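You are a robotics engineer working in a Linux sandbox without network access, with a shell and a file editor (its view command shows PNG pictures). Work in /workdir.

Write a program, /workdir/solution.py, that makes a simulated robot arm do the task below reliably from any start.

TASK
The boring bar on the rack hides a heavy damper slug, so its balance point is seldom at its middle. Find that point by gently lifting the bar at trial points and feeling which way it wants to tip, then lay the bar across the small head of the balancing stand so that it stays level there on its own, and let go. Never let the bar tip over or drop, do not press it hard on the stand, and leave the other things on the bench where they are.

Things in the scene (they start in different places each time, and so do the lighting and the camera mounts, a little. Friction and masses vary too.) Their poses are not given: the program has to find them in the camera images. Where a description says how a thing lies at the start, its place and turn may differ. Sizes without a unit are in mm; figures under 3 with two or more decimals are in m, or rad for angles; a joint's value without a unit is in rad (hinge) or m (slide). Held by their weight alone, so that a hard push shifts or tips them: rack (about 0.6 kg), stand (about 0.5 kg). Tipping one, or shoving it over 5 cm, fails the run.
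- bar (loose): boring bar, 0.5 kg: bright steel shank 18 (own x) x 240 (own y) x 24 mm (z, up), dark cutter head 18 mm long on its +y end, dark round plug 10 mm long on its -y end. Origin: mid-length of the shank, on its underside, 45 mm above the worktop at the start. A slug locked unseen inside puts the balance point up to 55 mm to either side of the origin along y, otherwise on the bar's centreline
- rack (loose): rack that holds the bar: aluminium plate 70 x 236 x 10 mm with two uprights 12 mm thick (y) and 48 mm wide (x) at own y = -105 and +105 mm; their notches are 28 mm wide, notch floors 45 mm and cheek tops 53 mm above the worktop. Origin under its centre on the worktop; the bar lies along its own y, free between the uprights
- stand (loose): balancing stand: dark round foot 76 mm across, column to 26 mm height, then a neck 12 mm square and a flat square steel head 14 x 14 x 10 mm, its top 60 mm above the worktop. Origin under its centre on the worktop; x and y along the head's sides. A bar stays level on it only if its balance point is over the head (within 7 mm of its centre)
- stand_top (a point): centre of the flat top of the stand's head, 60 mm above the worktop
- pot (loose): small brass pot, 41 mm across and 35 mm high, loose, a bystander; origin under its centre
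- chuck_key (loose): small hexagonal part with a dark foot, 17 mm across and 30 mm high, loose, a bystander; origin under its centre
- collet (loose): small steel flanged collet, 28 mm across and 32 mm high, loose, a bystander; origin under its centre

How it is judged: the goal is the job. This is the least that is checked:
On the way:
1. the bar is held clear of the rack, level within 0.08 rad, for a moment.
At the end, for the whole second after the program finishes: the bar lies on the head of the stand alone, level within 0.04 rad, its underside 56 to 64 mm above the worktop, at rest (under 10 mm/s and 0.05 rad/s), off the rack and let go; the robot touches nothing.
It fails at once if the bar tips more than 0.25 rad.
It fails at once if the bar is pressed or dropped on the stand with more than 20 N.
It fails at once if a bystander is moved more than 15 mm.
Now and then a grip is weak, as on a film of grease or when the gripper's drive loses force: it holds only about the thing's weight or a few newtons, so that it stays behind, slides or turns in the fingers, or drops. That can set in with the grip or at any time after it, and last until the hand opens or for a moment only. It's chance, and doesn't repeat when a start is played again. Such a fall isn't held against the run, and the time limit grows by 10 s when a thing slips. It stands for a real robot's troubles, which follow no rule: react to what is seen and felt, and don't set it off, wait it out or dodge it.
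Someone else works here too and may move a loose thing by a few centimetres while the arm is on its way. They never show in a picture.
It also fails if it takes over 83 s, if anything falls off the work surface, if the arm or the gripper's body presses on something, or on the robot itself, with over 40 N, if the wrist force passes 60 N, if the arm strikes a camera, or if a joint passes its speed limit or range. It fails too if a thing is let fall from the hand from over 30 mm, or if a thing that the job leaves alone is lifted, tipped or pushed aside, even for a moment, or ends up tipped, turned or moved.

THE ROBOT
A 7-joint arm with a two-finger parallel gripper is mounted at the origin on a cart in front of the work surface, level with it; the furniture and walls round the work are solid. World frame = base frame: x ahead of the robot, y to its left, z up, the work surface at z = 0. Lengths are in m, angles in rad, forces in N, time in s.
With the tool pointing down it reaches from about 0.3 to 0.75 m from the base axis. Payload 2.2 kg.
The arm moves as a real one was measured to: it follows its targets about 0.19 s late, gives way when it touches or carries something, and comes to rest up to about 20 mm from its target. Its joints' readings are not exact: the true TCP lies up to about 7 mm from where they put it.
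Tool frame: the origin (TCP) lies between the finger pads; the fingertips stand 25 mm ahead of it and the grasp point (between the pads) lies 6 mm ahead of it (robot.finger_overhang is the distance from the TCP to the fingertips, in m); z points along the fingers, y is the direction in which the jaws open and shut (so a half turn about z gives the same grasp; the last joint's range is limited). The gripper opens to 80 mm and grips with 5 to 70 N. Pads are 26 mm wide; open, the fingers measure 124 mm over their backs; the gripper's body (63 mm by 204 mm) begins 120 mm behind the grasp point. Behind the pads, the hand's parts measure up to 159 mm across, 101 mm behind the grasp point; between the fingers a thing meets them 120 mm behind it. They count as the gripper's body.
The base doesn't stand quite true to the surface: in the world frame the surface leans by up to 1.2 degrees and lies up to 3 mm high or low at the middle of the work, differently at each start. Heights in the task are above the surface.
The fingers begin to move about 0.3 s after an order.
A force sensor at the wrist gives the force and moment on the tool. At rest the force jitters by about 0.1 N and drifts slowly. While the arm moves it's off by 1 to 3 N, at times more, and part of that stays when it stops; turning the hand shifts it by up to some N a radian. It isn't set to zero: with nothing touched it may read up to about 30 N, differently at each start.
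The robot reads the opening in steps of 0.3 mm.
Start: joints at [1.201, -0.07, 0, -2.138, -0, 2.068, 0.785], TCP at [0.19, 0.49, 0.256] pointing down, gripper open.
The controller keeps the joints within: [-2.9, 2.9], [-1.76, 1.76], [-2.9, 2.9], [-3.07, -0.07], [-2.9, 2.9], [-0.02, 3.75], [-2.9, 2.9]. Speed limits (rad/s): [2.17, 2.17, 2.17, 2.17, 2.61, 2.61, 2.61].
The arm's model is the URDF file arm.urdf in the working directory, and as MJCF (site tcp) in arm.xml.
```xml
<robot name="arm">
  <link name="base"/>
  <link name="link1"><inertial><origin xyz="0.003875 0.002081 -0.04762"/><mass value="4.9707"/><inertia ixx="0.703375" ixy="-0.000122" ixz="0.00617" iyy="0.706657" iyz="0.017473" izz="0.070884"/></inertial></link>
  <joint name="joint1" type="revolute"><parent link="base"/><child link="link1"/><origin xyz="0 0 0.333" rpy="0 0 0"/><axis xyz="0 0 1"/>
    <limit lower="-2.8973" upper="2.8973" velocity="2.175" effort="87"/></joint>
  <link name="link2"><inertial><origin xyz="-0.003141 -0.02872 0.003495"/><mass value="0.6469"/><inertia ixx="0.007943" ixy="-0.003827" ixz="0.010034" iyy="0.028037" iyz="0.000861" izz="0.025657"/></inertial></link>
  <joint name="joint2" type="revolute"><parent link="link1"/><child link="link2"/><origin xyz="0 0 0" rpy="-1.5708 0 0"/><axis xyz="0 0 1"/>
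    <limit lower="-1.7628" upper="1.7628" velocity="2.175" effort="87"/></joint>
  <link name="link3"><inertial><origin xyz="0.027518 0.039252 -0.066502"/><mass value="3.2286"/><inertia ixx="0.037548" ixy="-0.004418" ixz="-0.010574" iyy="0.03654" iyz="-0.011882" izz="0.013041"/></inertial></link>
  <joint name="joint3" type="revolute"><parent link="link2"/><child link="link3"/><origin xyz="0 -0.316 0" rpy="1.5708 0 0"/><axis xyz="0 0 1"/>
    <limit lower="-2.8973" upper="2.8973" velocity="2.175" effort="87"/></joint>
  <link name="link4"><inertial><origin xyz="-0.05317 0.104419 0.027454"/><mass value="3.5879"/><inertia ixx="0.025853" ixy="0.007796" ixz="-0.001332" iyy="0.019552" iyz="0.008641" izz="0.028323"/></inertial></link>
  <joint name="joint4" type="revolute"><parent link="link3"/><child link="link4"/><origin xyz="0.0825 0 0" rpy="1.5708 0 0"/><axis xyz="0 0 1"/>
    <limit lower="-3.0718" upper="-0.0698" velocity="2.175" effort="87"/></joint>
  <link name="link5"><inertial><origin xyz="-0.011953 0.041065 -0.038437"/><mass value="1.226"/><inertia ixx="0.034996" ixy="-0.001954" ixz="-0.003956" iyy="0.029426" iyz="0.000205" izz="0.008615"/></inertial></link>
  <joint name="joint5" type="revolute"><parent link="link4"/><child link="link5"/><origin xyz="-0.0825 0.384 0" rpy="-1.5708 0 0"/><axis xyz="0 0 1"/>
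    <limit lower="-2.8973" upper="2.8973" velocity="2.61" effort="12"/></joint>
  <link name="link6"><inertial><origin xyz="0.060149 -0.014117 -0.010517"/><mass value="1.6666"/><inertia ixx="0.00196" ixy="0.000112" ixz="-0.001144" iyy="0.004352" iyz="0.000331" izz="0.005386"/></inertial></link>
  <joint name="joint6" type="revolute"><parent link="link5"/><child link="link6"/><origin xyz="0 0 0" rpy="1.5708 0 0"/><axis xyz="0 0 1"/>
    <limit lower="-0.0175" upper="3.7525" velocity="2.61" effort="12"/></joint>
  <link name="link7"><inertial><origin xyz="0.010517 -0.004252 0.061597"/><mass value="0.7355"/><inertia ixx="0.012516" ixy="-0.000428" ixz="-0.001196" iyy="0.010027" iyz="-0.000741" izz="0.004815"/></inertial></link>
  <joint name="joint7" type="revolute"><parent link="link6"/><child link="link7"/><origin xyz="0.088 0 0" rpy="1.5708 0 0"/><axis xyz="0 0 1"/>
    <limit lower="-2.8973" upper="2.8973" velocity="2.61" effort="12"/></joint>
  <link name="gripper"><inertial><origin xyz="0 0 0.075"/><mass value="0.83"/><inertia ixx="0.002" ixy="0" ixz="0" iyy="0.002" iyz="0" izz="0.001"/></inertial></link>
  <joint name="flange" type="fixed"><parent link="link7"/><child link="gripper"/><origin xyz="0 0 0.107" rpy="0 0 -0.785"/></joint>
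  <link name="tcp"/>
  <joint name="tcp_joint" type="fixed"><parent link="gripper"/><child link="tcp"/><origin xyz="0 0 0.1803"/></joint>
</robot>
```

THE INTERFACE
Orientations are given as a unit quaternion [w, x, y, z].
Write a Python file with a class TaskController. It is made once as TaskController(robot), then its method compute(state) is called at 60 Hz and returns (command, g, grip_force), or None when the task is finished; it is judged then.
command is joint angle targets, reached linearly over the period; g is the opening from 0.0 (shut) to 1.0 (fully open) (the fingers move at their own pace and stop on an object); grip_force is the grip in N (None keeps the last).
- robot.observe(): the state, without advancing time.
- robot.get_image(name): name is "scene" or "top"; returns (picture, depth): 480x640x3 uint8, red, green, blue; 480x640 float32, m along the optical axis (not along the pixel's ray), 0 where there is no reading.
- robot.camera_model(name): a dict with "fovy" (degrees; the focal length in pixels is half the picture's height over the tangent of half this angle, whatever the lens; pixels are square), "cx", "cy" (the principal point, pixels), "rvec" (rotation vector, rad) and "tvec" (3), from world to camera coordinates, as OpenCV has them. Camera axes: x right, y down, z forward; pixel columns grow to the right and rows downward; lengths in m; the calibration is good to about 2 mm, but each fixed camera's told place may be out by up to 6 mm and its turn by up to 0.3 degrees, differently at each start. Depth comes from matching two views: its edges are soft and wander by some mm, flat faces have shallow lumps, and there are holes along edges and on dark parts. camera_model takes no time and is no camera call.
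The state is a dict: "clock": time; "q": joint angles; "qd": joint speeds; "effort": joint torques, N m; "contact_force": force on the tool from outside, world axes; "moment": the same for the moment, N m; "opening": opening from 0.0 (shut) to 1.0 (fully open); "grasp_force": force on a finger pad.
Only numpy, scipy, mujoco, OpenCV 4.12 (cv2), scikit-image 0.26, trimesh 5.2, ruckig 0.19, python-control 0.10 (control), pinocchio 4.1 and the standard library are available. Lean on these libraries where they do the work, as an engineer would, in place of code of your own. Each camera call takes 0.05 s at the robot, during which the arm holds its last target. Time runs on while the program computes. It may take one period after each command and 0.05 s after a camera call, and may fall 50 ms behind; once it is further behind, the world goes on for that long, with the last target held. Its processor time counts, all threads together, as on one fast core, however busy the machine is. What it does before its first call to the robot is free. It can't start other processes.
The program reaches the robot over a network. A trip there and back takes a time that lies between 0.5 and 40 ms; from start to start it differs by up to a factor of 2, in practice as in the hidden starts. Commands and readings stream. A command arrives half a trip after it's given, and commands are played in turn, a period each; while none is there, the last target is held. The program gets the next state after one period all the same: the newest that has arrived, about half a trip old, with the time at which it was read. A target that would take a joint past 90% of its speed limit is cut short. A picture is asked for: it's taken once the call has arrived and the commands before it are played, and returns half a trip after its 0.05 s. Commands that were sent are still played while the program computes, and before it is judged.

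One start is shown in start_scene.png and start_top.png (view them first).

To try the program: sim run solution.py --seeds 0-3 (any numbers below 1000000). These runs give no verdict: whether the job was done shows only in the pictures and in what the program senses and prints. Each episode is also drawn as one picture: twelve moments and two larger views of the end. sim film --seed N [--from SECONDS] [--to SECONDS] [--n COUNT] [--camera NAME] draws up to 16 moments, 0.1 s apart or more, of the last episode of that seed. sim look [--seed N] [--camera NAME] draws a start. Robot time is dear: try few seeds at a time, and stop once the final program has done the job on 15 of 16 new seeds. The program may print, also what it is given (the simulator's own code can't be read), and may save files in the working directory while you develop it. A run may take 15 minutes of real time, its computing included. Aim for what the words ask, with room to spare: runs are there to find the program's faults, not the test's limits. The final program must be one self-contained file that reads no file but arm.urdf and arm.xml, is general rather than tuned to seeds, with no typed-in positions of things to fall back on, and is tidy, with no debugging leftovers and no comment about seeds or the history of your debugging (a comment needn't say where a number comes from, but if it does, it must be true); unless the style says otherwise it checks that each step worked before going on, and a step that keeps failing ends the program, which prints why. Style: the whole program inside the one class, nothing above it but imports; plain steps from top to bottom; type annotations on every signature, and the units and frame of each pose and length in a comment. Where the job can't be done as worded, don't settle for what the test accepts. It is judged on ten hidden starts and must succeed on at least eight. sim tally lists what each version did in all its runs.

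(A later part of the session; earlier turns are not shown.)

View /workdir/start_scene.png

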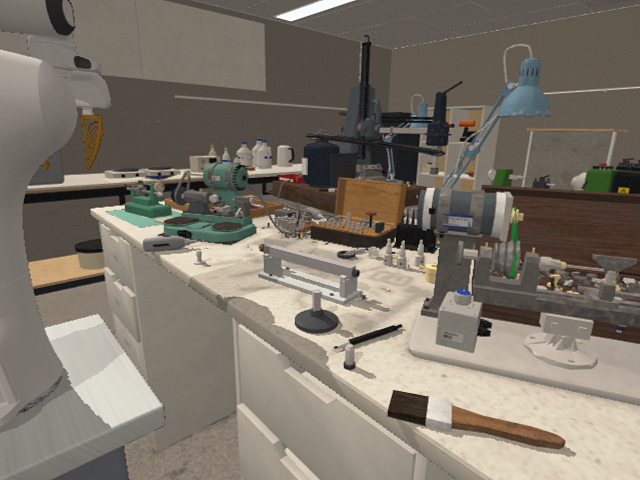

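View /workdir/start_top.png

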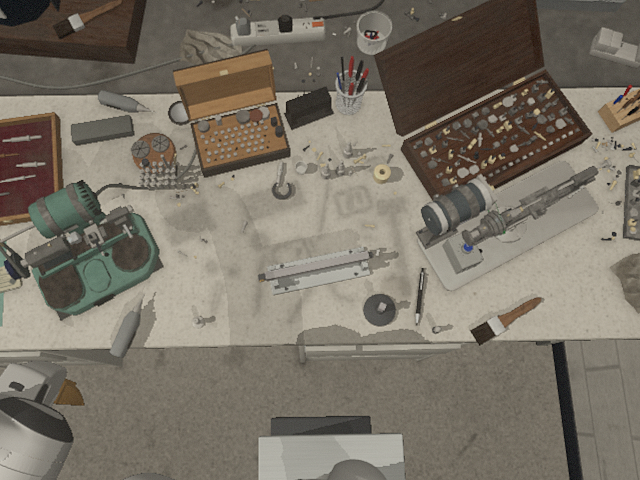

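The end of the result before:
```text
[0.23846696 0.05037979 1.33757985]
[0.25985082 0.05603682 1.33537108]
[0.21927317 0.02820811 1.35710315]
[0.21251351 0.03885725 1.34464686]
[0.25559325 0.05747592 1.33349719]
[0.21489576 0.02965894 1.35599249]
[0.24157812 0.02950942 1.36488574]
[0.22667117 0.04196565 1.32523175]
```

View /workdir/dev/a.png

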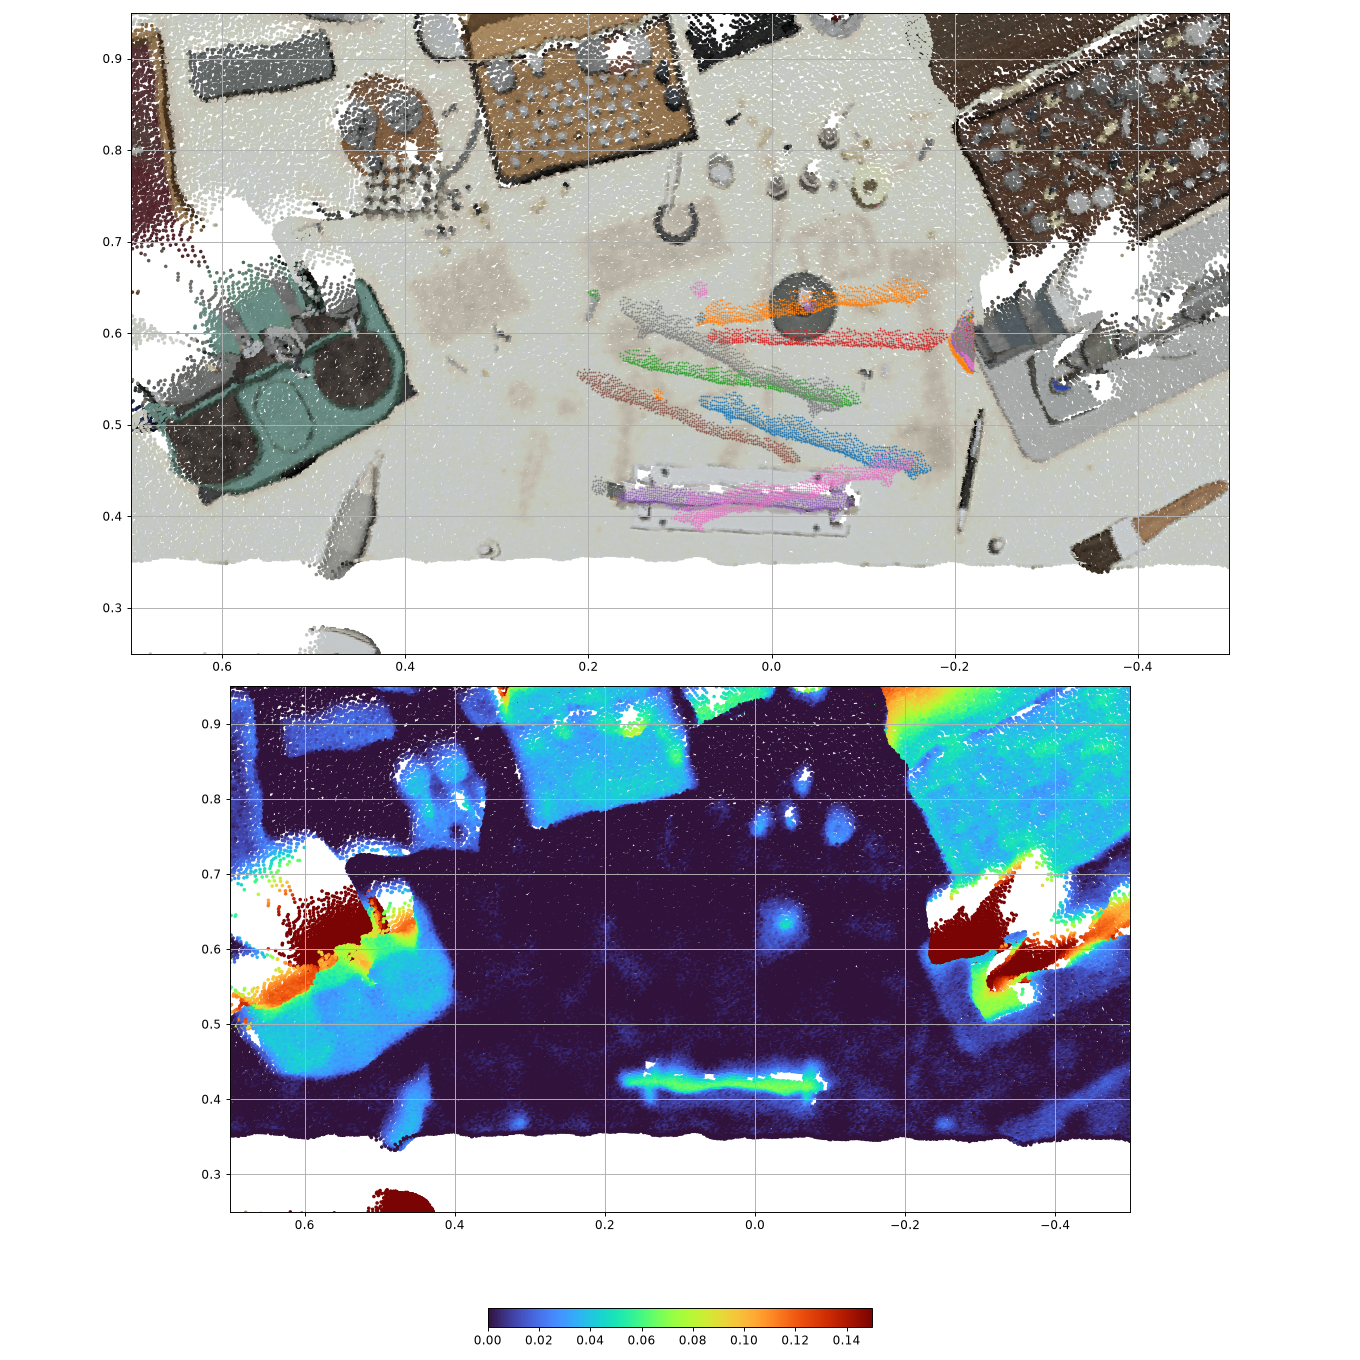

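```bash
cd /workdir; cat > solution.py <<'E'
from collections import deque
from typing import Any, Callable, Generator, NamedTuple, Optional

import cv2
import mujoco
import numpy as np
from scipy import ndimage, optimize
from scipy.spatial.transform import Rotation


class TaskController:
    """Finds the boring bar's balance point by feel and lays the bar on the stand.

    Units: m, rad, N, s. Points are in the world (base) frame unless said otherwise.
    A "height" is measured from the worktop. A "pose" is [x, y, height, yaw, pitch] of the
    fingertips' midpoint: yaw is the heading of the tool's x axis, along which the held bar
    lies, and pitch is how far that axis rises from the worktop.
    """

    class Setback(Exception):
        """A step went wrong in a way that a fresh attempt can mend."""

    class Bar(NamedTuple):
        centre: np.ndarray  # m, world xy of mid-length
        underside: float  # m, height at mid-length
        yaw: float  # rad, world heading of the long axis
        pitch: float  # rad, rise of the long axis

    Steps = Generator[None, None, Any]  # each yield lasts one control period
    DT = 1 / 60  # s

    # The things, m and N.
    BAR_LENGTH, BAR_WIDTH, BAR_HEIGHT, BAR_WEIGHT = 0.268, 0.018, 0.024, 4.9
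    NOTCH_HEIGHT, STAND_HEIGHT, FOOT_RADIUS = 0.045, 0.060, 0.038

    # Handling, m and N.
    JAW_SPAN, GRIP_FORCE = 0.080, 60.0
    TIP_MARGIN = 0.005  # fingertips stay this far above the bar's underside, clear of the head
    TRIAL_LIFT = 0.011  # just clears the rack's cheeks
    CARRY_HEIGHT = 0.088  # of the fingertips
    BALANCED = 0.005  # a grip this near to the balance point is good for carrying
    SHOW_YAWS = (1.55, 2.70)  # rad, world: the two headings at which the bar is weighed and shown

    # The arm's impedance (per joint, and Cartesian at the flange), friction and delay,
    # fitted to logged motion.
    JOINT_STIFFNESS = np.diag([40.0, 30, 50, 25, 35, 25, 10])  # N m/rad
    JOINT_DAMPING = np.diag([4.0, 6, 5, 5, 3, 2, 1])  # N m s/rad
    FLANGE_STIFFNESS = np.diag([400.0, 400, 400, 15, 15, 15])  # N/m, N m/rad
    FLANGE_DAMPING = np.diag([37.0, 37, 37, 2, 2, 2])  # N s/m, N m s/rad
    FRICTION = np.array([0.97, 1.2, 0.78, 1.0, 0.75, 0.74, 0.54])  # N m
    DELAY = 9  # periods

    # Overhead maps cover the arm's reach: rows run along world x, columns along world y.
    MAP_CORNER, MAP_CELL, MAP_SHAPE = np.array([0.25, -0.45]), 0.003, (200, 340)  # m, m, cells

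    def __init__(self, robot: Any) -> None:
        self.model = mujoco.MjModel.from_xml_path("arm.xml")
        self.data = mujoco.MjData(self.model)
        self.robot = robot
        self.cameras = {name: self._camera(name) for name in ("top", "scene")}
        self.state = robot.observe()
        self.slope = np.zeros(2)  # the worktop is z = slope . (x, y) + level
        self.level = 0.0
        self.worktop_as_seen: dict[str, np.ndarray] = {}  # per camera: slope and level

        self.q_ref = np.array(self.state["q"])
        self.qd_ref = np.zeros(7)
        self.recent_refs = deque([self.q_ref] * self.DELAY, self.DELAY)
        self.recent_forces = deque([self.state["contact_force"][2]] * 5, 5)
        self.command = self.q_ref
        self.bias_torque = np.zeros(7)  # N m, integral action
        self.load = 0.0  # N, weight for which the servo allows
        self.frozen = False  # the last command is repeated, so the arm stands quite still
        self.gap = self.JAW_SPAN  # m, ordered between the pads
        self.empty_force = 0.0  # N, world z reading with nothing in the hand
        self.balance = 0.0  # m, balance point from mid-length along the bar's heading
        self.steps = self._job()

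    def compute(self, state: dict) -> Optional[tuple[np.ndarray, float, float]]:
        self.state = state
        self.recent_forces.append(state["contact_force"][2])
        try:
            next(self.steps)
        except StopIteration:
            return None
        except self.Setback as why:
            print(f"Giving up: {why}")
            return None
        if not self.frozen:
            self.command = self._servo()
        return self.command, self.gap / self.JAW_SPAN, self.GRIP_FORCE

    # ------------------------------------------------------------------ the job

    def _job(self) -> Steps:
        self._find_worktop()
        self.target = self.aside = self._pose()
        self._survey()
        yield from self._touch_worktop()
        yield from self._weigh_empty_hand()
        for _ in range(4):
            try:
                yield from self._reach_bar()
                yield from self._grip_at_balance_point()
                yield from self._locate_balance_point()
                yield from self._lay_on_stand()
                yield from self._let_go()
                print("Done: the bar lies level on the stand.")
                return
            except self.Setback as why:
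                print(f"{self.state['clock']:.1f} s: {why}; starting afresh.")
                yield from self._recover()
        raise self.Setback("four attempts failed")

    def _touch_worktop(self) -> Steps:
        """Cameras and joint readings disagree by some mm, so the worktop's level is felt."""
        spot = self._free_spot()
        self.gap = 0.030
        yield from self._move([*spot, 0.10, self.SHOW_YAWS[1], 0])
        yield from self._move([*spot, 0.018, self.SHOW_YAWS[1], 0])
        yield from self._wait(0.4)
        if not (yield from self._descend(-0.018, 0.010, 1.5)):
            raise self.Setback("the worktop was not felt")
        self.level += self._pose()[2]
        self.target = self._pose()
        yield from self._rise(self.CARRY_HEIGHT)

    def _weigh_empty_hand(self) -> Steps:
        """Notes how the moment changes between the two showing headings without the bar."""
        moments = []
        for yaw in self.SHOW_YAWS[::-1]:
            yield from self._move([*self.target[:3], yaw, 0])
            yield from self._settle()
            moments.append((yield from self._feel())[1])
        self.empty_turn = moments[0] - moments[1]  # N m, world

    def _reach_bar(self) -> Steps:
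        """Ends with the open fingers just above the bar, having made sure it is still there."""
        self.gap = 0.056
        for _ in range(4):
            if not self._has_moved("bar"):
                pose = self._grip_pose()
                pose[2] = max(pose[2] + 0.045, self.CARRY_HEIGHT + 0.01)
                yield from self._move(pose)
                yield from self._wait(0.25)
                if not self._has_moved("bar"):
                    return
            print("The bar has been moved; looking again.")
            yield from self._step_aside_and_survey()
        raise self.Setback("the bar keeps moving")

    def _grip_at_balance_point(self) -> Steps:
        """Lifts the bar a little at trial points until it no longer wants to tip."""
        for _ in range(5):
            if (yield from self._move(self._grip_pose(), stop=self._bump_guard())):
                raise self.Setback("the fingers met something on the way down")
            yield from self._settle()
            self.empty_force, empty_moment = yield from self._feel()
            yield from self._centre_and_grip()
            rest = self.target.copy()
            yield from self._move(rest + [0, 0, self.TRIAL_LIFT, 0, 0], load=self.BAR_WEIGHT)
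            yield from self._settle()
            force, moment = yield from self._feel()
            self.weight = self.empty_force - force
            held = self.weight > 0.75 * self.BAR_WEIGHT and abs(self._bar_droop()) < 0.04
            lever = self._lever(moment - empty_moment) @ self._heading(rest[3]) if held else 0.0
            print(f"Trial at {self.balance * 1e3:+.0f} mm: {self.weight:.1f} N, "
                  + (f"balance point {lever * 1e3:+.1f} mm from there." if held else "slipped."))
            if held and abs(lever) < self.BALANCED:
                return
            yield from self._move(rest, load=0.0)
            yield from self._wait(0.2)
            yield from self._open(0.040)
            self.balance = float(np.clip(self.balance + lever, -0.075, 0.075))
        raise self.Setback("no trial lift came out balanced")

    def _centre_and_grip(self) -> Steps:
        """Closes most of the way, steps towards whichever pad met the bar, and then grips."""
        along = self._heading(self.target[3])
        start = self.state["moment"][:2] @ along
        self.frozen, self.gap = True, self.BAR_WIDTH + 0.007
        offset = 0.0  # m, of the bar to the left of the tool axis
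        for _ in range(90):
            yield
            push = self.state["moment"][:2] @ along - start
            if offset == 0.0 and abs(push) > 0.08:
                offset = np.sign(push) * (self._gap() - self.BAR_WIDTH) / 2
            if self._gap() < self.gap + 0.001:
                break
        if offset:
            shift = offset * self._heading(self.target[3] + np.pi / 2)
            self.bar = self.bar._replace(centre=self.bar.centre + shift)
            yield from self._move(self._grip_pose())
        self.gap = 0.0
        for _ in range(90):
            yield
            if self.state["grasp_force"] > 0.8 * self.GRIP_FORCE:
                break
        yield from self._wait(0.15)
        if not -0.005 < self._gap() - self.BAR_WIDTH < 0.002:
            raise self.Setback(f"the jaws closed to {self._gap() * 1e3:.0f} mm, not the bar's width")

    def _locate_balance_point(self) -> Steps:
        """Turns the held bar over free bench, weighing and picturing it before and after.

        The change of moment gives the balance point's lever about the tool axis, free of the
        sensor's bias and the base's lean. The swing of the bar's end gives the place of the
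        tool axis as the top camera sees it, which is the camera that located the stand.
        """
        yield from self._rise(self.CARRY_HEIGHT, carrying=True)
        reach = self.BAR_LENGTH / 2 + self.balance  # m, from the tool axis to the right-hand end
        spot = self._free_spot(reach)
        moments, ends, yaws = [], [], []
        for yaw in self.SHOW_YAWS:
            yield from self._carry([*spot, self.CARRY_HEIGHT, yaw, 0])
            yield from self._settle()
            moments.append((yield from self._feel())[1])
            self._check_held()
            pose = self._pose()
            ends.append(self._find_bar_end(pose, reach) - pose[:2])
            yaws.append(pose[3])
        turn = np.exp(1j * np.array(yaws))  # plane vectors as complex numbers
        swing = complex(*self._lever(moments[1] - moments[0] - self.empty_turn))
        lever = swing / (turn[1] - turn[0])
        end = complex(*(ends[1] - ends[0])) / (turn[1] - turn[0])
        error = complex(*ends[0]) - end * turn[0]
        self.lever = lever.real  # m, balance point from the tool axis along the tool's x
        self.camera_error = np.array([error.real, error.imag])  # m, world xy: seen less read
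        print(f"Balance point {lever.real * 1e3:+.1f} mm along and {lever.imag * 1e3:+.1f} mm "
              f"across; bar end {end * 1e3:.1f}; camera off by {np.round(self.camera_error * 1e3, 1)} mm.")
        if abs(lever.imag) > 0.004 or abs(end.imag) > 0.004 or abs(error) > 0.025:
            raise self.Setback("the bar's readings before and after the turn disagree")

    def _lay_on_stand(self) -> Steps:
        """Lowers the balance point onto the head until the stand bears the bar's weight."""
        spot = self.target.copy()
        for _ in range(4):
            if self._has_moved("stand"):
                print("The stand has been moved; looking again.")
                yield from self._carry(spot)
                yield from self._wait(0.3)
                self._note_stand(self._picture("top"))
            yaw = self._placing_yaw()
            place = self.stand - self.camera_error - self.lever * self._heading(yaw)
            yield from self._carry([*place, self.CARRY_HEIGHT, yaw, 0])
            yield from self._wait(0.25)
            if not self._has_moved("stand"):
                break
        else:
            raise self.Setback("the stand keeps moving")
        droop = self._bar_droop()
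        print(f"droop {droop:.3f}")
        contact = self.STAND_HEIGHT + self.TIP_MARGIN
        yield from self._carry([*place, contact + 0.008, yaw, 0])
        yield from self._settle()
        self._check_held()
        if not (yield from self._descend(contact - 0.010, 0.006, 1.2)):
            raise self.Setback("the stand was not felt under the bar")
        yield from self._unload()

    def _unload(self) -> Steps:
        """Eases off the arm's upward pull until the wrist no longer feels the bar's weight."""
        for _ in range(150):
            carried = self.empty_force - np.mean(self.recent_forces)
            if carried < 0.8:
                return
            self._press(carried * 2.0 * self.DT)
            yield
        raise self.Setback("the stand did not take the bar's weight")

    def _let_go(self) -> Steps:
        yield from self._wait(0.3)
        for gap in np.linspace(self._gap(), self.BAR_WIDTH + 0.004, 40):
            self.gap = gap
            yield
        yield from self._open(0.050)
        self._resume()
        yield from self._rise(self.CARRY_HEIGHT + 0.05)
        yield from self._wait(1.0)

    def _recover(self) -> Steps:
        raise self.Setback("no recovery")
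        yield

    def _step_aside_and_survey(self) -> Steps:
        yield from self._rise(0.14)
        yield from self._move(self.aside)
        yield from self._wait(0.2)
        self._survey()

    def _grip_pose(self) -> np.ndarray:
        """The pose that puts the fingers astride the present guess of the balance point."""
        bar = self.bar
        height = bar.underside + self.balance * np.sin(bar.pitch) + self.TIP_MARGIN
        place = bar.centre + self.balance * self._heading(bar.yaw)
        return np.array([*place, height, bar.yaw, bar.pitch])

    # ------------------------------------------------------------------ feeling

    def _feel(self) -> Steps:
        """Mean readings at rest: world z force (N), and the world moment (N m) about the wrist
        less that of the hand's own weight and of the load, taken to hang on the tool axis."""
        self.frozen = True
        yield from self._wait(0.15)
        readings = []
        for _ in range(24):
            yield
            readings.append([self.state["contact_force"][2], *self.state["moment"]])
        tip, tool = self._kinematics(self.state["q"])
        wrist, down = self.data.body("link7").xpos, -self._worktop_axes()[:, 2]
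        weights = [(self.data.body(name).xipos, 9.81 * self.model.body(name).mass[0])
                   for name in ("link7", "gripper")]
        weights.append((tip - tool[:, 2] * (self.BAR_HEIGHT / 2 - self.TIP_MARGIN), self.load))
        known = sum(np.cross(place - wrist, weight * down) for place, weight in weights)
        mean = np.mean(readings, axis=0)
        return mean[0], mean[1:] - known

    def _lever(self, moment: np.ndarray) -> np.ndarray:
        """World xy offset (m) at which the bar's weight makes this world moment (N m)."""
        return np.array([moment[1], -moment[0]]) / self.weight

    def _gap(self) -> float:
        return self.state["opening"] * self.JAW_SPAN

    def _bump_guard(self) -> Callable[[], bool]:
        start = np.mean(self.recent_forces)
        return lambda: np.mean(self.recent_forces) - start > 5.0

    def _lost_bar(self) -> bool:
        return self._gap() < self.BAR_WIDTH / 2

    def _check_held(self) -> None:
        if self._lost_bar():
            raise self.Setback("the bar slipped out of the fingers")

    # ------------------------------------------------------------------ moving

    def _move(self, goal: Any, stop: Optional[Callable[[], bool]] = None,
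              load: Optional[float] = None, speed: float = 0.25) -> Steps:
        """Minimum-jerk move to a pose, blending to a new load (N). True if stop cut it short."""
        start, start_load = self.target.copy(), self.load
        span = np.asarray(goal, float) - start
        if load is None and np.abs(span).max() < 1e-4:
            return False
        duration = 0.6 + max(np.linalg.norm(span[:3]) / speed, np.abs(span[3:]).max() / 1.5)
        self.frozen = False
        for t in np.linspace(0, 1, int(duration / self.DT))[1:]:
            share = t ** 3 * (10 - 15 * t + 6 * t * t)
            self.target = start + share * span
            if load is not None:
                self.load = start_load + min(2 * t, 1) * (load - start_load)
            yield
            if stop is not None and stop():
                return True
        return False

    def _carry(self, goal: Any) -> Steps:
        yield from self._move(goal, stop=self._lost_bar, speed=0.2)
        self._check_held()

    def _rise(self, height: float, carrying: bool = False) -> Steps:
        goal = [*self.target[:2], max(height, self.target[2]), *self.target[3:]]
        yield from self._carry(goal) if carrying else self._move(goal)

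    def _descend(self, lowest: float, speed: float, force: float) -> Steps:
        """Sinks at speed (m/s) until pushed back by force (N); False if lowest (m) comes first."""
        self.frozen = False
        earlier = deque([np.mean(self.recent_forces)] * 40, 40)
        while self.target[2] > lowest:
            self.target[2] -= speed * self.DT
            yield
            earlier.append(np.mean(self.recent_forces))
            if earlier[-1] - np.median(earlier) > force:
                self.frozen = True
                return True
        return False

    def _press(self, force: float) -> None:
        """Adds a downward force (N) to what the frozen arm exerts."""
        jacobian, stiffness, _ = self._impedance()
        self.command = self.command - np.linalg.solve(stiffness, jacobian[2] * force)
        self.load -= force

    def _resume(self) -> None:
        """Takes the place where the arm now stands as its target."""
        self.target, self.load = self._pose(), 0.0

    def _settle(self) -> Steps:
        """Waits, two seconds at most, for the arm to come to rest on its target."""
        self.frozen = False
        yield from self._wait(0.3)
        for _ in range(100):
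            error = np.abs(self._pose() - self.target)
            if error[:3].max() < 0.0007 and error[3:].max() < 0.004 \
                    and np.abs(self.state["qd"]).max() < 0.008:
                return
            yield
        if error[:3].max() > 0.004:
            raise self.Setback("the arm did not reach its target")

    def _open(self, gap: float) -> Steps:
        self.frozen, self.gap = True, gap
        for _ in range(120):
            yield
            if self._gap() > gap - 0.006:
                return
        raise self.Setback("the jaws did not open")

    def _wait(self, seconds: float) -> Steps:
        for _ in range(round(seconds / self.DT)):
            yield

    def _servo(self) -> np.ndarray:
        """Joint targets that make the soft, sticky arm follow self.target."""
        q_ref = self._inverse_kinematics(self.target)
        qd_ref = (q_ref - self.q_ref) / self.DT
        qdd_ref = np.clip((qd_ref - self.qd_ref) / self.DT, -6, 6)
        self.q_ref, self.qd_ref = q_ref, qd_ref
        error = self.recent_refs[0] - self.state["q"]
        error /= 1 + (np.abs(qd_ref).max() / 0.3) ** 2  # at speed, it is mostly a timing error
        self.recent_refs.append(q_ref)

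        jacobian, stiffness, damping = self._impedance()
        inertial = np.zeros(7)
        mujoco.mj_crb(self.model, self.data)
        mujoco.mj_mulM(self.model, self.data, inertial, qdd_ref)
        self.bias_torque += 2.5 * self.DT * stiffness @ error
        friction = 0.8 * self.FRICTION * np.tanh(qd_ref / 0.004 + error / 0.001)
        torque = self.bias_torque + friction + damping @ qd_ref + inertial + jacobian[2] * self.load
        return q_ref + 0.4 * error + np.linalg.solve(stiffness, torque)

    def _impedance(self) -> tuple[np.ndarray, np.ndarray, np.ndarray]:
        """The flange's Jacobian and the joint-space stiffness and damping at the reference."""
        self._kinematics(self.q_ref)
        jac = np.zeros((6, 7))
        mujoco.mj_jacBody(self.model, self.data, jac[:3], jac[3:], self.model.body("gripper").id)
        return (jac, self.JOINT_STIFFNESS + jac.T @ self.FLANGE_STIFFNESS @ jac,
                self.JOINT_DAMPING + jac.T @ self.FLANGE_DAMPING @ jac)

    def _kinematics(self, q: np.ndarray) -> tuple[np.ndarray, np.ndarray]:
        """World position (m) of the fingertips' midpoint, and the tool's rotation matrix."""
        self.data.qpos[:] = q
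        mujoco.mj_kinematics(self.model, self.data)
        mujoco.mj_comPos(self.model, self.data)
        tool = self.data.site("tcp").xmat.reshape(3, 3).copy()
        return self.data.site("tcp").xpos + self.robot.finger_overhang * tool[:, 2], tool

    def _inverse_kinematics(self, pose: np.ndarray) -> np.ndarray:
        """Newton steps from the last reference; joint 3 stays put, keeping the elbow up."""
        goal = self._point(pose[:2], pose[2])
        turn = self._worktop_axes() @ Rotation.from_euler("xyz", [np.pi, -pose[4], pose[3]]).as_matrix()
        q, jac, free = self.q_ref.copy(), np.zeros((6, 7)), [0, 1, 3, 4, 5, 6]
        for _ in range(2):
            tip, tool = self._kinematics(q)
            mujoco.mj_jac(self.model, self.data, jac[:3], jac[3:], tip, self.model.body("gripper").id)
            error = np.r_[goal - tip, Rotation.from_matrix(turn @ tool.T).as_rotvec()]
            q[free] += np.linalg.solve(jac[:, free], error)
        return q

    def _pose(self) -> np.ndarray:
        """The pose that the joint readings give."""
        tip, tool = self._kinematics(self.state["q"])
        along = self._worktop_axes().T @ tool[:, 0]
        yaw = np.arctan2(along[1], along[0])
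        return np.array([*tip[:2], tip[2] - self._point(tip[:2], 0)[2],
                         yaw + 2 * np.pi * (yaw < -np.pi / 2), np.arcsin(along[2])])

    def _point(self, place: np.ndarray, height: float) -> np.ndarray:
        """World xyz of the point at a world xy place and a height."""
        return np.array([*place, self.slope @ place + self.level + height])

    def _worktop_axes(self) -> np.ndarray:
        """Rotation matrix from worktop axes (z along its normal) to world axes."""
        return Rotation.from_rotvec([self.slope[1], -self.slope[0], 0]).as_matrix()

    @staticmethod
    def _heading(yaw: Any) -> np.ndarray:
        return np.stack([np.cos(yaw), np.sin(yaw)], axis=-1)

    # ------------------------------------------------------------------ seeing

    def _camera(self, name: str) -> dict[str, np.ndarray]:
        """A camera's world place, its pixels' world rays (per m of depth) and its projection."""
        told = self.robot.camera_model(name)
        focal = 240 / np.tan(np.radians(told["fovy"]) / 2)
        lens = np.array([[focal, 0, told["cx"]], [0, focal, told["cy"]], [0, 0, 1]])
        turn = Rotation.from_rotvec(told["rvec"]).as_matrix()
        rows, columns = np.mgrid[:480, :640]
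        rays = np.dstack([columns, rows, np.ones_like(rows)]) @ np.linalg.inv(lens).T @ turn
        return {"place": -turn.T @ told["tvec"], "rays": rays.astype(np.float32),
                "projection": lens @ np.c_[turn, told["tvec"]]}

    def _picture(self, name: str) -> tuple[np.ndarray, np.ndarray]:
        """A grey picture, and the depth points within the map as rows of world x, y and height."""
        colour, depth = self.robot.get_image(name)
        camera, seen = self.cameras[name], depth > 0
        points = camera["rays"][seen] * depth[seen][:, None] + camera["place"].astype(np.float32)
        cell = (points[:, :2] - self.MAP_CORNER) / self.MAP_CELL
        points = points[np.all((cell > 0) & (cell < np.subtract(self.MAP_SHAPE, 1)), axis=1)]
        plane = self.worktop_as_seen.get(name, np.zeros(3))
        points[:, 2] -= points[:, :2] @ plane[:2] + plane[2]
        return cv2.cvtColor(colour, cv2.COLOR_RGB2GRAY).astype(np.float32), points

    def _find_worktop(self) -> None:
        """Fits a plane to each camera's points; their mean is the first guess of the worktop."""
        for name in self.cameras:
            points = self._picture(name)[1]
            points = points[np.abs(points[:, 2]) < 0.035][::3].astype(float)
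            terms = np.c_[points[:, :2], np.ones(len(points))]
            misfit = points[:, 2] - np.median(points[:, 2])
            for limit in (0.012, 0.008, 0.006, 0.005, 0.005):
                flat = np.abs(misfit) < limit
                plane = np.linalg.lstsq(terms[flat], points[flat, 2], rcond=None)[0]
                misfit = points[:, 2] - terms @ plane
            self.worktop_as_seen[name] = plane
        mean = np.mean(list(self.worktop_as_seen.values()), axis=0)
        self.slope, self.level = mean[:2], mean[2]

    def _survey(self) -> None:
        """Locates the bar and the stand from above; the arm must be out of the way."""
        picture = self._picture("top")
        self.bench_grey, self.bench_heights = picture[0], self._height_map(picture[1])
        self.bar = self._find_bar(self.bench_heights, picture[1])
        self._note_stand(picture)
        self.landmarks["bar"] = self._landmark("bar")

    def _note_stand(self, picture: tuple[np.ndarray, np.ndarray]) -> None:
        self.stand = self._find_stand(picture[0], self._height_map(picture[1]))
        self.landmarks = {"stand": self._landmark("stand")}

    def _height_map(self, points: np.ndarray) -> np.ndarray:
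        """Mean height (m) per map cell; an unseen cell takes that of the nearest seen one."""
        cells = np.rint((points[:, :2] - self.MAP_CORNER) / self.MAP_CELL).astype(int)
        index, size = np.ravel_multi_index(cells.T, self.MAP_SHAPE), np.prod(self.MAP_SHAPE)
        count = np.bincount(index, minlength=size).reshape(self.MAP_SHAPE)
        total = np.bincount(index, points[:, 2], size).reshape(self.MAP_SHAPE)
        nearest = ndimage.distance_transform_edt(count == 0, return_distances=False, return_indices=True)
        return (total / np.maximum(count, 1))[tuple(nearest)].astype(np.float32)

    def _map_places(self) -> np.ndarray:
        """World xy (m) of every map cell."""
        return np.dstack(np.indices(self.MAP_SHAPE)) * self.MAP_CELL + self.MAP_CORNER

    def _map_at(self, chart: np.ndarray, places: np.ndarray) -> np.ndarray:
        """A map's values at world xy places (m)."""
        cells = np.moveaxis((places - self.MAP_CORNER) / self.MAP_CELL, -1, 0)
        return ndimage.map_coordinates(chart, cells, order=1, mode="nearest")

    def _grey_at(self, grey: np.ndarray, places: np.ndarray, height: float) -> np.ndarray:
        """A top picture's brightness at world xy places (m) at one height (m)."""
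        z = places @ self.slope + self.level + height
        projection = self.cameras["top"]["projection"]
        u, v, w = np.moveaxis(np.concatenate([places, z[..., None]], -1) @ projection[:, :3].T
                              + projection[:, 3], -1, 0)
        return ndimage.map_coordinates(grey, [v / w, u / w], order=1, mode="nearest")

    def _find_bar(self, heights: np.ndarray, points: np.ndarray) -> Bar:
        """The bar is the one long, narrow ridge, be it on the rack or wherever it has fallen."""
        heights = cv2.GaussianBlur(heights, (0, 0), 1)
        disc = cv2.getStructuringElement(cv2.MORPH_ELLIPSE, (13, 13))
        ridges = cv2.morphologyEx(np.clip(heights, 0, 0.11), cv2.MORPH_TOPHAT, disc)
        ridges = np.minimum(ridges, 0.025) * (np.linalg.norm(self._map_places(), axis=2) < 0.76)
        best = (0.0, np.zeros(2), 0.0)
        for yaw in np.linspace(0, np.pi, 60, endpoint=False) + 0.4:
            line, (rows, columns) = np.zeros((85, 85), np.float32), np.rint(42 * self._heading(yaw)).astype(int)
            cv2.line(line, (42 - columns, 42 - rows), (42 + columns, 42 + rows), 1.0)
            score = cv2.filter2D(ridges, -1, line / line.sum(), borderType=cv2.BORDER_CONSTANT)
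            if score.max() > best[0]:
                cell = np.unravel_index(score.argmax(), score.shape)
                best = (score.max(), self.MAP_CORNER + self.MAP_CELL * np.array(cell), yaw)
        score, centre, yaw = best
        self.dbg_score = score
        if score < 0.010:
            raise self.Setback("the bar is not to be seen")
        for _ in range(3):
            axes = self._heading(np.array([yaw, yaw + np.pi / 2]))
            along, across = ((points[:, :2] - centre) @ axes.T).T
            crest = (np.abs(along) < 0.10) & (np.abs(across) < 0.005)
            rise, top = np.polyfit(along[crest], points[crest, 2], 1)
            upper = (np.abs(points[:, 2] - top - rise * along) < 0.010) & (np.abs(across) < 0.016)
            body = upper & (np.abs(along) < 0.12)
            skew, side = np.polyfit(along[body], across[body], 1)
            ends = np.percentile(along[upper & (np.abs(along) < 0.155)], [1, 99])
            centre, yaw = centre + np.array([ends.mean(), side]) @ axes, yaw + skew
        self.dbg = (top, rise, ends)
        underside, pitch = top - self.BAR_HEIGHT + 0.004, np.arctan(rise)  # soft edges read low
        for support in (0.0, self.NOTCH_HEIGHT):
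            if abs(underside - support) < 0.007 and abs(pitch) < 0.04:
                underside, pitch = support, 0.0
        return self.Bar(centre, underside, yaw, pitch)

    def _find_stand(self, grey: np.ndarray, heights: np.ndarray) -> np.ndarray:
        """World xy (m) of the stand's head, from its foot: a low, dark disc with a raised centre."""
        places = self._map_places()
        shade = np.log(self._grey_at(grey, places, 0.003) + 1)
        radius = np.hypot(*(np.indices((33, 33)) - 16)) * self.MAP_CELL

        def ring_mean(chart: np.ndarray, inner: float, outer: float) -> np.ndarray:
            ring = ((radius >= inner) & (radius < outer)).astype(np.float32)
            return cv2.filter2D(chart, -1, ring / ring.sum())

        contrast = ring_mean(shade, 0.040, 0.047) - ring_mean(shade, 0.026, 0.036)
        low = np.abs(ring_mean(np.minimum(heights, 0.04), 0.028, 0.040) - 0.008) < 0.014
        raised = ring_mean(heights, 0, 0.010) > 0.015
        contrast *= low & raised & (np.linalg.norm(places, axis=2) < 0.76)
        self.dbg_contrast = contrast
        if contrast.max() < 0.3:
            raise self.Setback("the stand is not to be seen")
        centre = places[np.unravel_index(contrast.argmax(), contrast.shape)]
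        spokes = self._heading(np.linspace(0, 2 * np.pi, 72, endpoint=False))
        radii = np.arange(0.030, 0.046, 0.0002)
        for _ in range(2):
            profiles = self._grey_at(grey, centre + spokes[:, None] * radii[:, None], 0.003)
            steps = ndimage.gaussian_filter1d(np.sqrt(profiles), 5, axis=1, order=1)
            rim = centre + spokes * radii[steps.argmax(axis=1), None]
            fit = optimize.least_squares(lambda c: np.linalg.norm(rim - c, axis=1) - self.FOOT_RADIUS,
                                         centre, loss="cauchy", f_scale=0.0007)
            centre = fit.x
        self.dbg_fit = fit.fun
        if np.mean(np.abs(fit.fun) < 0.0015) < 0.5:
            raise self.Setback("the stand's foot is not seen clearly")
        return centre + self.STAND_HEIGHT * self._worktop_axes()[:2, 2]

    def _find_bar_end(self, pose: np.ndarray, reach: float) -> np.ndarray:
        """World xy (m), as the top camera has it, of the dark piece on the held bar's right end."""
        grey = self._picture("top")[0]
        height = pose[2] - self.TIP_MARGIN + self.BAR_HEIGHT / 2
        axes = self._heading(np.array([pose[3], pose[3] + np.pi / 2]))
        grid = (np.dstack(np.indices((121, 121))) - 60) * 0.0005
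        places = pose[:2] - (reach - 0.005) * axes[0] + grid @ axes
        patch = self._grey_at(grey, places, height)
        self.dbg_patch = patch
        smooth = cv2.blur(patch, (14, 18))[16:-16, 16:-16]
        seed = tuple(np.add(np.unravel_index(smooth.argmin(), smooth.shape), 16))
        labels = ndimage.label(patch < 1.35 * smooth.min())[0]
        return places[labels == labels[seed]].mean(axis=0)

    def _bar_droop(self) -> float:
        """How far (rad) the held bar rises along the tool's x beyond the hand's own pitch."""
        pose, points = self._pose(), self._picture("scene")[1]
        axes = self._heading(np.array([pose[3], pose[3] + np.pi / 2]))
        along, across = ((points[:, :2] - pose[:2]) @ axes.T).T
        above = points[:, 2] - pose[2] - along * np.sin(pose[4])
        near = (np.abs(across) < 0.022) & (above > -0.012) & (above < 0.05)
        stations = [s - self.balance for s in np.arange(-0.11, 0.111, 0.01) if abs(s - self.balance) > 0.035]
        slices = [(s, above[near & (np.abs(along - s) < 0.005)]) for s in stations]
        crest = np.array([(s, np.percentile(h, 85)) for s, h in slices if len(h) > 8])
        if len(crest) < 6:
            return np.inf
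        self.dbg_crest = crest
        return float(np.polyfit(*crest.T, 1)[0])

    def _landmark(self, thing: str) -> np.ndarray:
        """World xy (m) of the scene camera's points on a thing, where it was last located."""
        points = self._picture("scene")[1]
        if thing == "stand":
            inside = (np.linalg.norm(points[:, :2] - self.stand, axis=1) < 0.028) \
                & (np.abs(points[:, 2] - 0.047) < 0.017)
        else:
            axes = self._heading(np.array([self.bar.yaw, self.bar.yaw + np.pi / 2]))
            inside = np.all(np.abs((points[:, :2] - self.bar.centre) @ axes.T) < [0.16, 0.04], axis=1) \
                & (np.abs(points[:, 2] - self.bar.underside - 0.02) < 0.010)
        return points[inside, :2]

    def _has_moved(self, thing: str) -> bool:
        """Compares a thing's points with those noted when it was located."""
        then, now = self.landmarks[thing], self._landmark(thing)
        if len(now) < 0.4 * len(then):
            print(thing, len(then), len(now))
            return True
        shift = np.linalg.norm(np.median(now, axis=0) - np.median(then, axis=0))
        print(thing, len(then), len(now), f"shift {shift * 1e3:.1f}")
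        return shift > 0.008

    # ------------------------------------------------------------------ choosing places

    def _room(self, height: float) -> np.ndarray:
        """Map of the distance (m) to the nearest thing on the bench taller than height (m)."""
        return ndimage.distance_transform_edt(cv2.medianBlur(self.bench_heights, 3) < height) * self.MAP_CELL

    def _free_spot(self, reach: Optional[float] = None) -> np.ndarray:
        """World xy (m) over bare bench, left of the top camera, which there sees under the wrist.

        With reach (m, tool axis to the bar's right end), that end must have a plain, light
        background at both showing headings, and the other end must clear whatever is tall.
        """
        places = self._map_places()[::4, ::4].reshape(-1, 2)
        camera = self.cameras["top"]["place"]
        bearing, distance = np.arctan2(places[:, 1], places[:, 0]), np.linalg.norm(places, axis=1)
        places = places[(np.abs(bearing - 0.58) < 0.09) & (np.abs(distance - 0.56) < 0.08)]
        bare = ndimage.distance_transform_edt(np.abs(cv2.GaussianBlur(self.bench_heights, (0, 0), 1.5)) < 0.008)
        score = np.minimum(self._map_at(bare, places) * self.MAP_CELL / 0.08, 1)
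        if reach is not None:
            darkest = ndimage.minimum_filter(cv2.blur(self.bench_grey, (2, 2)), 19)
            light = np.median(self._grey_at(self.bench_grey, places, 0))
            tall = self._room(self.CARRY_HEIGHT - 0.03)
            for yaw in self.SHOW_YAWS:
                end = places - reach * self._heading(yaw)
                score += 2 * np.minimum(self._grey_at(darkest, end, self.CARRY_HEIGHT) / light, 0.8)
                score += 2 * np.minimum(self._map_at(tall, end + self.BAR_LENGTH * self._heading(yaw)) / 0.04, 1)
        score -= 2 * np.abs(np.arctan2(places[:, 1], places[:, 0]) - 0.58)
        return places[score.argmax()]

    def _placing_yaw(self) -> float:
        """A world heading at which the bar on the stand has room, best side-on to the scene camera."""
        sight = self.stand - self.cameras["scene"]["place"][:2]
        return float(np.arctan2(sight[1], sight[0]) + np.pi / 2)
E
cat > dev/tv.py <<'E'
import sys,pickle,time,numpy as np,cv2,os
os.chdir('/workdir');sys.path.insert(0,'.')
from solution import TaskController as T
np.set_printoptions(precision=4,suppress=True,linewidth=170)
class R:
    finger_overhang=.025
    def __init__(s,d):s.d=d;s.k=0
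    def observe(s):return s.d['s']
    def camera_model(s,n):return s.d[n+'_m']
    def get_image(s,n):return s.d[n][s.k]
for i in range(8):
    r=R(pickle.load(open(f'dev/g{i}.pkl','rb')));c=T(r);t=time.time();c._find_worktop();t1=time.time()
    for r.k in range(2):
        c._survey();m=c.dbg_contrast.copy();mx=m.max();m[np.linalg.norm(c._map_places()-c.stand,axis=2)<.04]=0
        print(i,c.bar,round(c.dbg_score,4),np.hstack(c.dbg),'\n     ',c.stand,round(mx,2),m.max().round(2),np.median(c.dbg_fit).round(4),np.mean(abs(c.dbg_fit)<.0015).round(2))
    t2=time.time();r.k=2;c._has_moved('bar');c._has_moved('stand');print(c._free_spot(),c._free_spot(.08),c._free_spot(.18),c.slope,round(t1-t,2),round((t2-t1)/2,2))
E
OMP_NUM_THREADS=1 python dev/tv.py
```

```text
0 Bar(centre=array([ 0.4862, -0.0449]), underside=0.045, yaw=np.float64(1.2632258940986327), pitch=0.0) 0.025 [ 0.0626 -0.0205 -0.1221  0.1221] 
      [0.6132 0.0798] 0.79 0.2 0.0 1.0
0 Bar(centre=array([ 0.4853, -0.0483]), underside=0.045, yaw=np.float64(1.270596666831443), pitch=0.0) 0.025 [ 0.0616  0.0173 -0.1227  0.1243] 
      [0.6132 0.0799] 0.79 0.2 0.0 1.0
bar 645 642 shift 4.8
stand 33 27 shift 2.0
[0.514 0.33 ] [0.514 0.342] [0.514 0.33 ] [-0.0012  0.0124] 0.05 0.27
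1 Bar(centre=array([ 0.6314, -0.0467]), underside=np.float64(0.03734938280675422), yaw=np.float64(1.7019291282323006), pitch=np.float64(0.043254620271855386)) 0.0248 [ 0.0573  0.0433 -0.1185  0.1213] 
      [0.5329 0.1271] 0.73 0.22 -0.0002 1.0
1 Bar(centre=array([ 0.6308, -0.0392]), underside=0.045, yaw=np.float64(1.6974304126394593), pitch=0.0) 0.0248 [ 0.0597 -0.0292 -0.1204  0.1175] 
      [0.5329 0.127 ] 0.73 0.21 -0.0002 1.0
bar 581 606 shift 1.0
stand 52 71 shift 0.7
[0.502 0.33 ] [0.466 0.294] [0.454 0.294] [-0.0076  0.0012] 0.04 0.27
2 Bar(centre=array([0.5496, 0.0343]), underside=np.float64(0.033045600766653485), yaw=np.float64(1.3924094579244386), pitch=np.float64(-0.04280409124607603)) 0.025 [ 0.053  -0.0428 -0.1294  0.1303] 
      [0.6493 0.1936] 0.78 0.24 0.0006 0.89
2 Bar(centre=array([0.5502, 0.0328]), underside=0.045, yaw=np.float64(1.403126255509475), pitch=0.0) 0.025 [ 0.0609 -0.0241 -0.1282  0.1282] 
      [0.6493 0.1936] 0.78 0.26 0.0006 0.89
bar 463 468 shift 9.4
stand 27 31 shift 2.8
[0.514 0.33 ] [0.502 0.342] [0.502 0.342] [0.0086 0.0171] 0.04 0.27
3 Bar(centre=array([ 0.5934, -0.0595]), underside=np.float64(0.030527315197605497), yaw=np.float64(1.5545083681517027), pitch=np.float64(-0.05635249891918669)) 0.0249 [ 0.0505 -0.0564 -0.1268  0.1278] 
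      [0.4291 0.0077] 0.86 0.19 -0.0005 0.97
3 Bar(centre=array([ 0.5932, -0.0645]), underside=np.float64(0.03435310501809742), yaw=np.float64(1.555687683313791), pitch=np.float64(0.05901083348483059)) 0.0246 [ 0.0544  0.0591 -0.1257  0.1267] 
      [0.4291 0.0077] 0.86 0.2 -0.0004 0.99
bar 827 817 shift 5.2
stand 59 63 shift 1.5
[0.514 0.318] [0.502 0.342] [0.514 0.318] [0.0233 0.0026] 0.04 0.26
4 Bar(centre=array([0.4177, 0.0446]), underside=0.045, yaw=np.float64(1.5436527372922773), pitch=0.0) 0.025 [ 0.0596 -0.0368 -0.1219  0.1219] 
      [ 0.6291 -0.0344] 0.77 0.22 -0.0002 1.0
4 Bar(centre=array([0.4167, 0.0445]), underside=0.045, yaw=np.float64(1.5504956189892636), pitch=0.0) 0.025 [ 0.0628 -0.0398 -0.1197  0.1198] 
      [ 0.6291 -0.0344] 0.77 0.22 -0.0002 0.99
bar 596 620 shift 3.8
stand 49 72 shift 0.5
[0.49  0.318] [0.478 0.282] [0.49  0.318] [-0.0107 -0.0033] 0.04 0.27
Traceback (most recent call last):
  File "/workdir/dev/tv.py", line 14, in <module>
    c._survey();m=c.dbg_contrast.copy();mx=m.max();m[np.linalg.norm(c._map_places()-c.stand,axis=2)<.04]=0
    ~~~~~~~~~^^
  File "/workdir/solution.py", line 524, in _survey
    self._note_stand(picture)
    ~~~~~~~~~~~~~~~~^^^^^^^^^
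  File "/workdir/solution.py", line 528, in _note_stand
    self.stand = self._find_stand(picture[0], self._height_map(picture[1]))
                 ~~~~~~~~~~~~~~~~^^^^^^^^^^^^^^^^^^^^^^^^^^^^^^^^^^^^^^^^^^
  File "/workdir/solution.py", line 608, in _find_stand
    raise self.Setback("the stand is not to be seen")
solution.TaskController.Setback: the stand is not to be seen
```

```bash
cd /workdir; sed -i 's/np.minimum(heights, 0.04), 0.028/np.clip(heights, 0, 0.04), 0.028/' solution.py; wc solution.py
cat > dev/tv2.py <<'E'
exec(open('/workdir/dev/tv.py').read().split('for i in')[0])
import matplotlib;matplotlib.use('Agg');import matplotlib.pyplot as plt
fig,ax=plt.subplots(8,4,figsize=(20,18),gridspec_kw=dict(width_ratios=[3,3,1,1]))
for i in range(8):
    r=R(pickle.load(open(f'dev/g{i}.pkl','rb')));c=T(r);c._find_worktop();c._survey();b=c.bar
    p=c._picture('scene')[1];axes=c._heading(np.array([b.yaw,b.yaw+np.pi/2]));a,x=((p[:,:2]-b.centre)@axes.T).T
    w=(abs(x)<.03)&(abs(a)<.17);ax[i,0].scatter(a[w],p[w,2],c=x[w],s=4);ax[i,0].grid();w&=p[:,2]>.052;ax[i,1].scatter(a[w],x[w],c=p[w,2],s=4);ax[i,1].grid()
    for k,s in enumerate((1,-1)):
        e=c._find_bar_end(np.r_[b.centre,.05,b.yaw+(s<0)*np.pi,0],.134);ax[i,2+k].imshow(c.dbg_patch.T,cmap='gray');print(i,(e-b.centre)@axes.T,end=' ')
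    print(c.stand,c.dbg_contrast.max())
plt.tight_layout();plt.savefig('dev/a.png',dpi=80)
E
python dev/tv2.py
```

View /workdir/dev/a.png

```text
  707  4077 36501 solution.py
0 [-0.132  0.003] 0 [0.1169 0.002 ] [0.6132 0.0798] 0.78950596
1 [-0.1143  0.0047] 1 [0.1212 0.0053] [0.5329 0.1271] 0.7348857
2 [-0.13   -0.0021] 2 [0.1219 0.0002] [0.6493 0.1936] 0.7770395
3 [-0.1172  0.0089] 3 [0.1198 0.0079] [0.4291 0.0077] 0.8577409
4 [-0.131   0.0011] 4 [0.1187 0.0008] [ 0.6291 -0.0344] 0.7674618
Traceback (most recent call last):
  File "/workdir/dev/tv2.py", line 5, in <module>
    r=R(pickle.load(open(f'dev/g{i}.pkl','rb')));c=T(r);c._find_worktop();c._survey();b=c.bar
                                                                          ~~~~~~~~~^^
  File "/workdir/solution.py", line 524, in _survey
    self._note_stand(picture)
    ~~~~~~~~~~~~~~~~^^^^^^^^^
  File "/workdir/solution.py", line 528, in _note_stand
    self.stand = self._find_stand(picture[0], self._height_map(picture[1]))
                 ~~~~~~~~~~~~~~~~^^^^^^^^^^^^^^^^^^^^^^^^^^^^^^^^^^^^^^^^^^
  File "/workdir/solution.py", line 608, in _find_stand
    raise self.Setback("the stand is not to be seen")
solution.TaskController.Setback: the stand is not to be seen
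```

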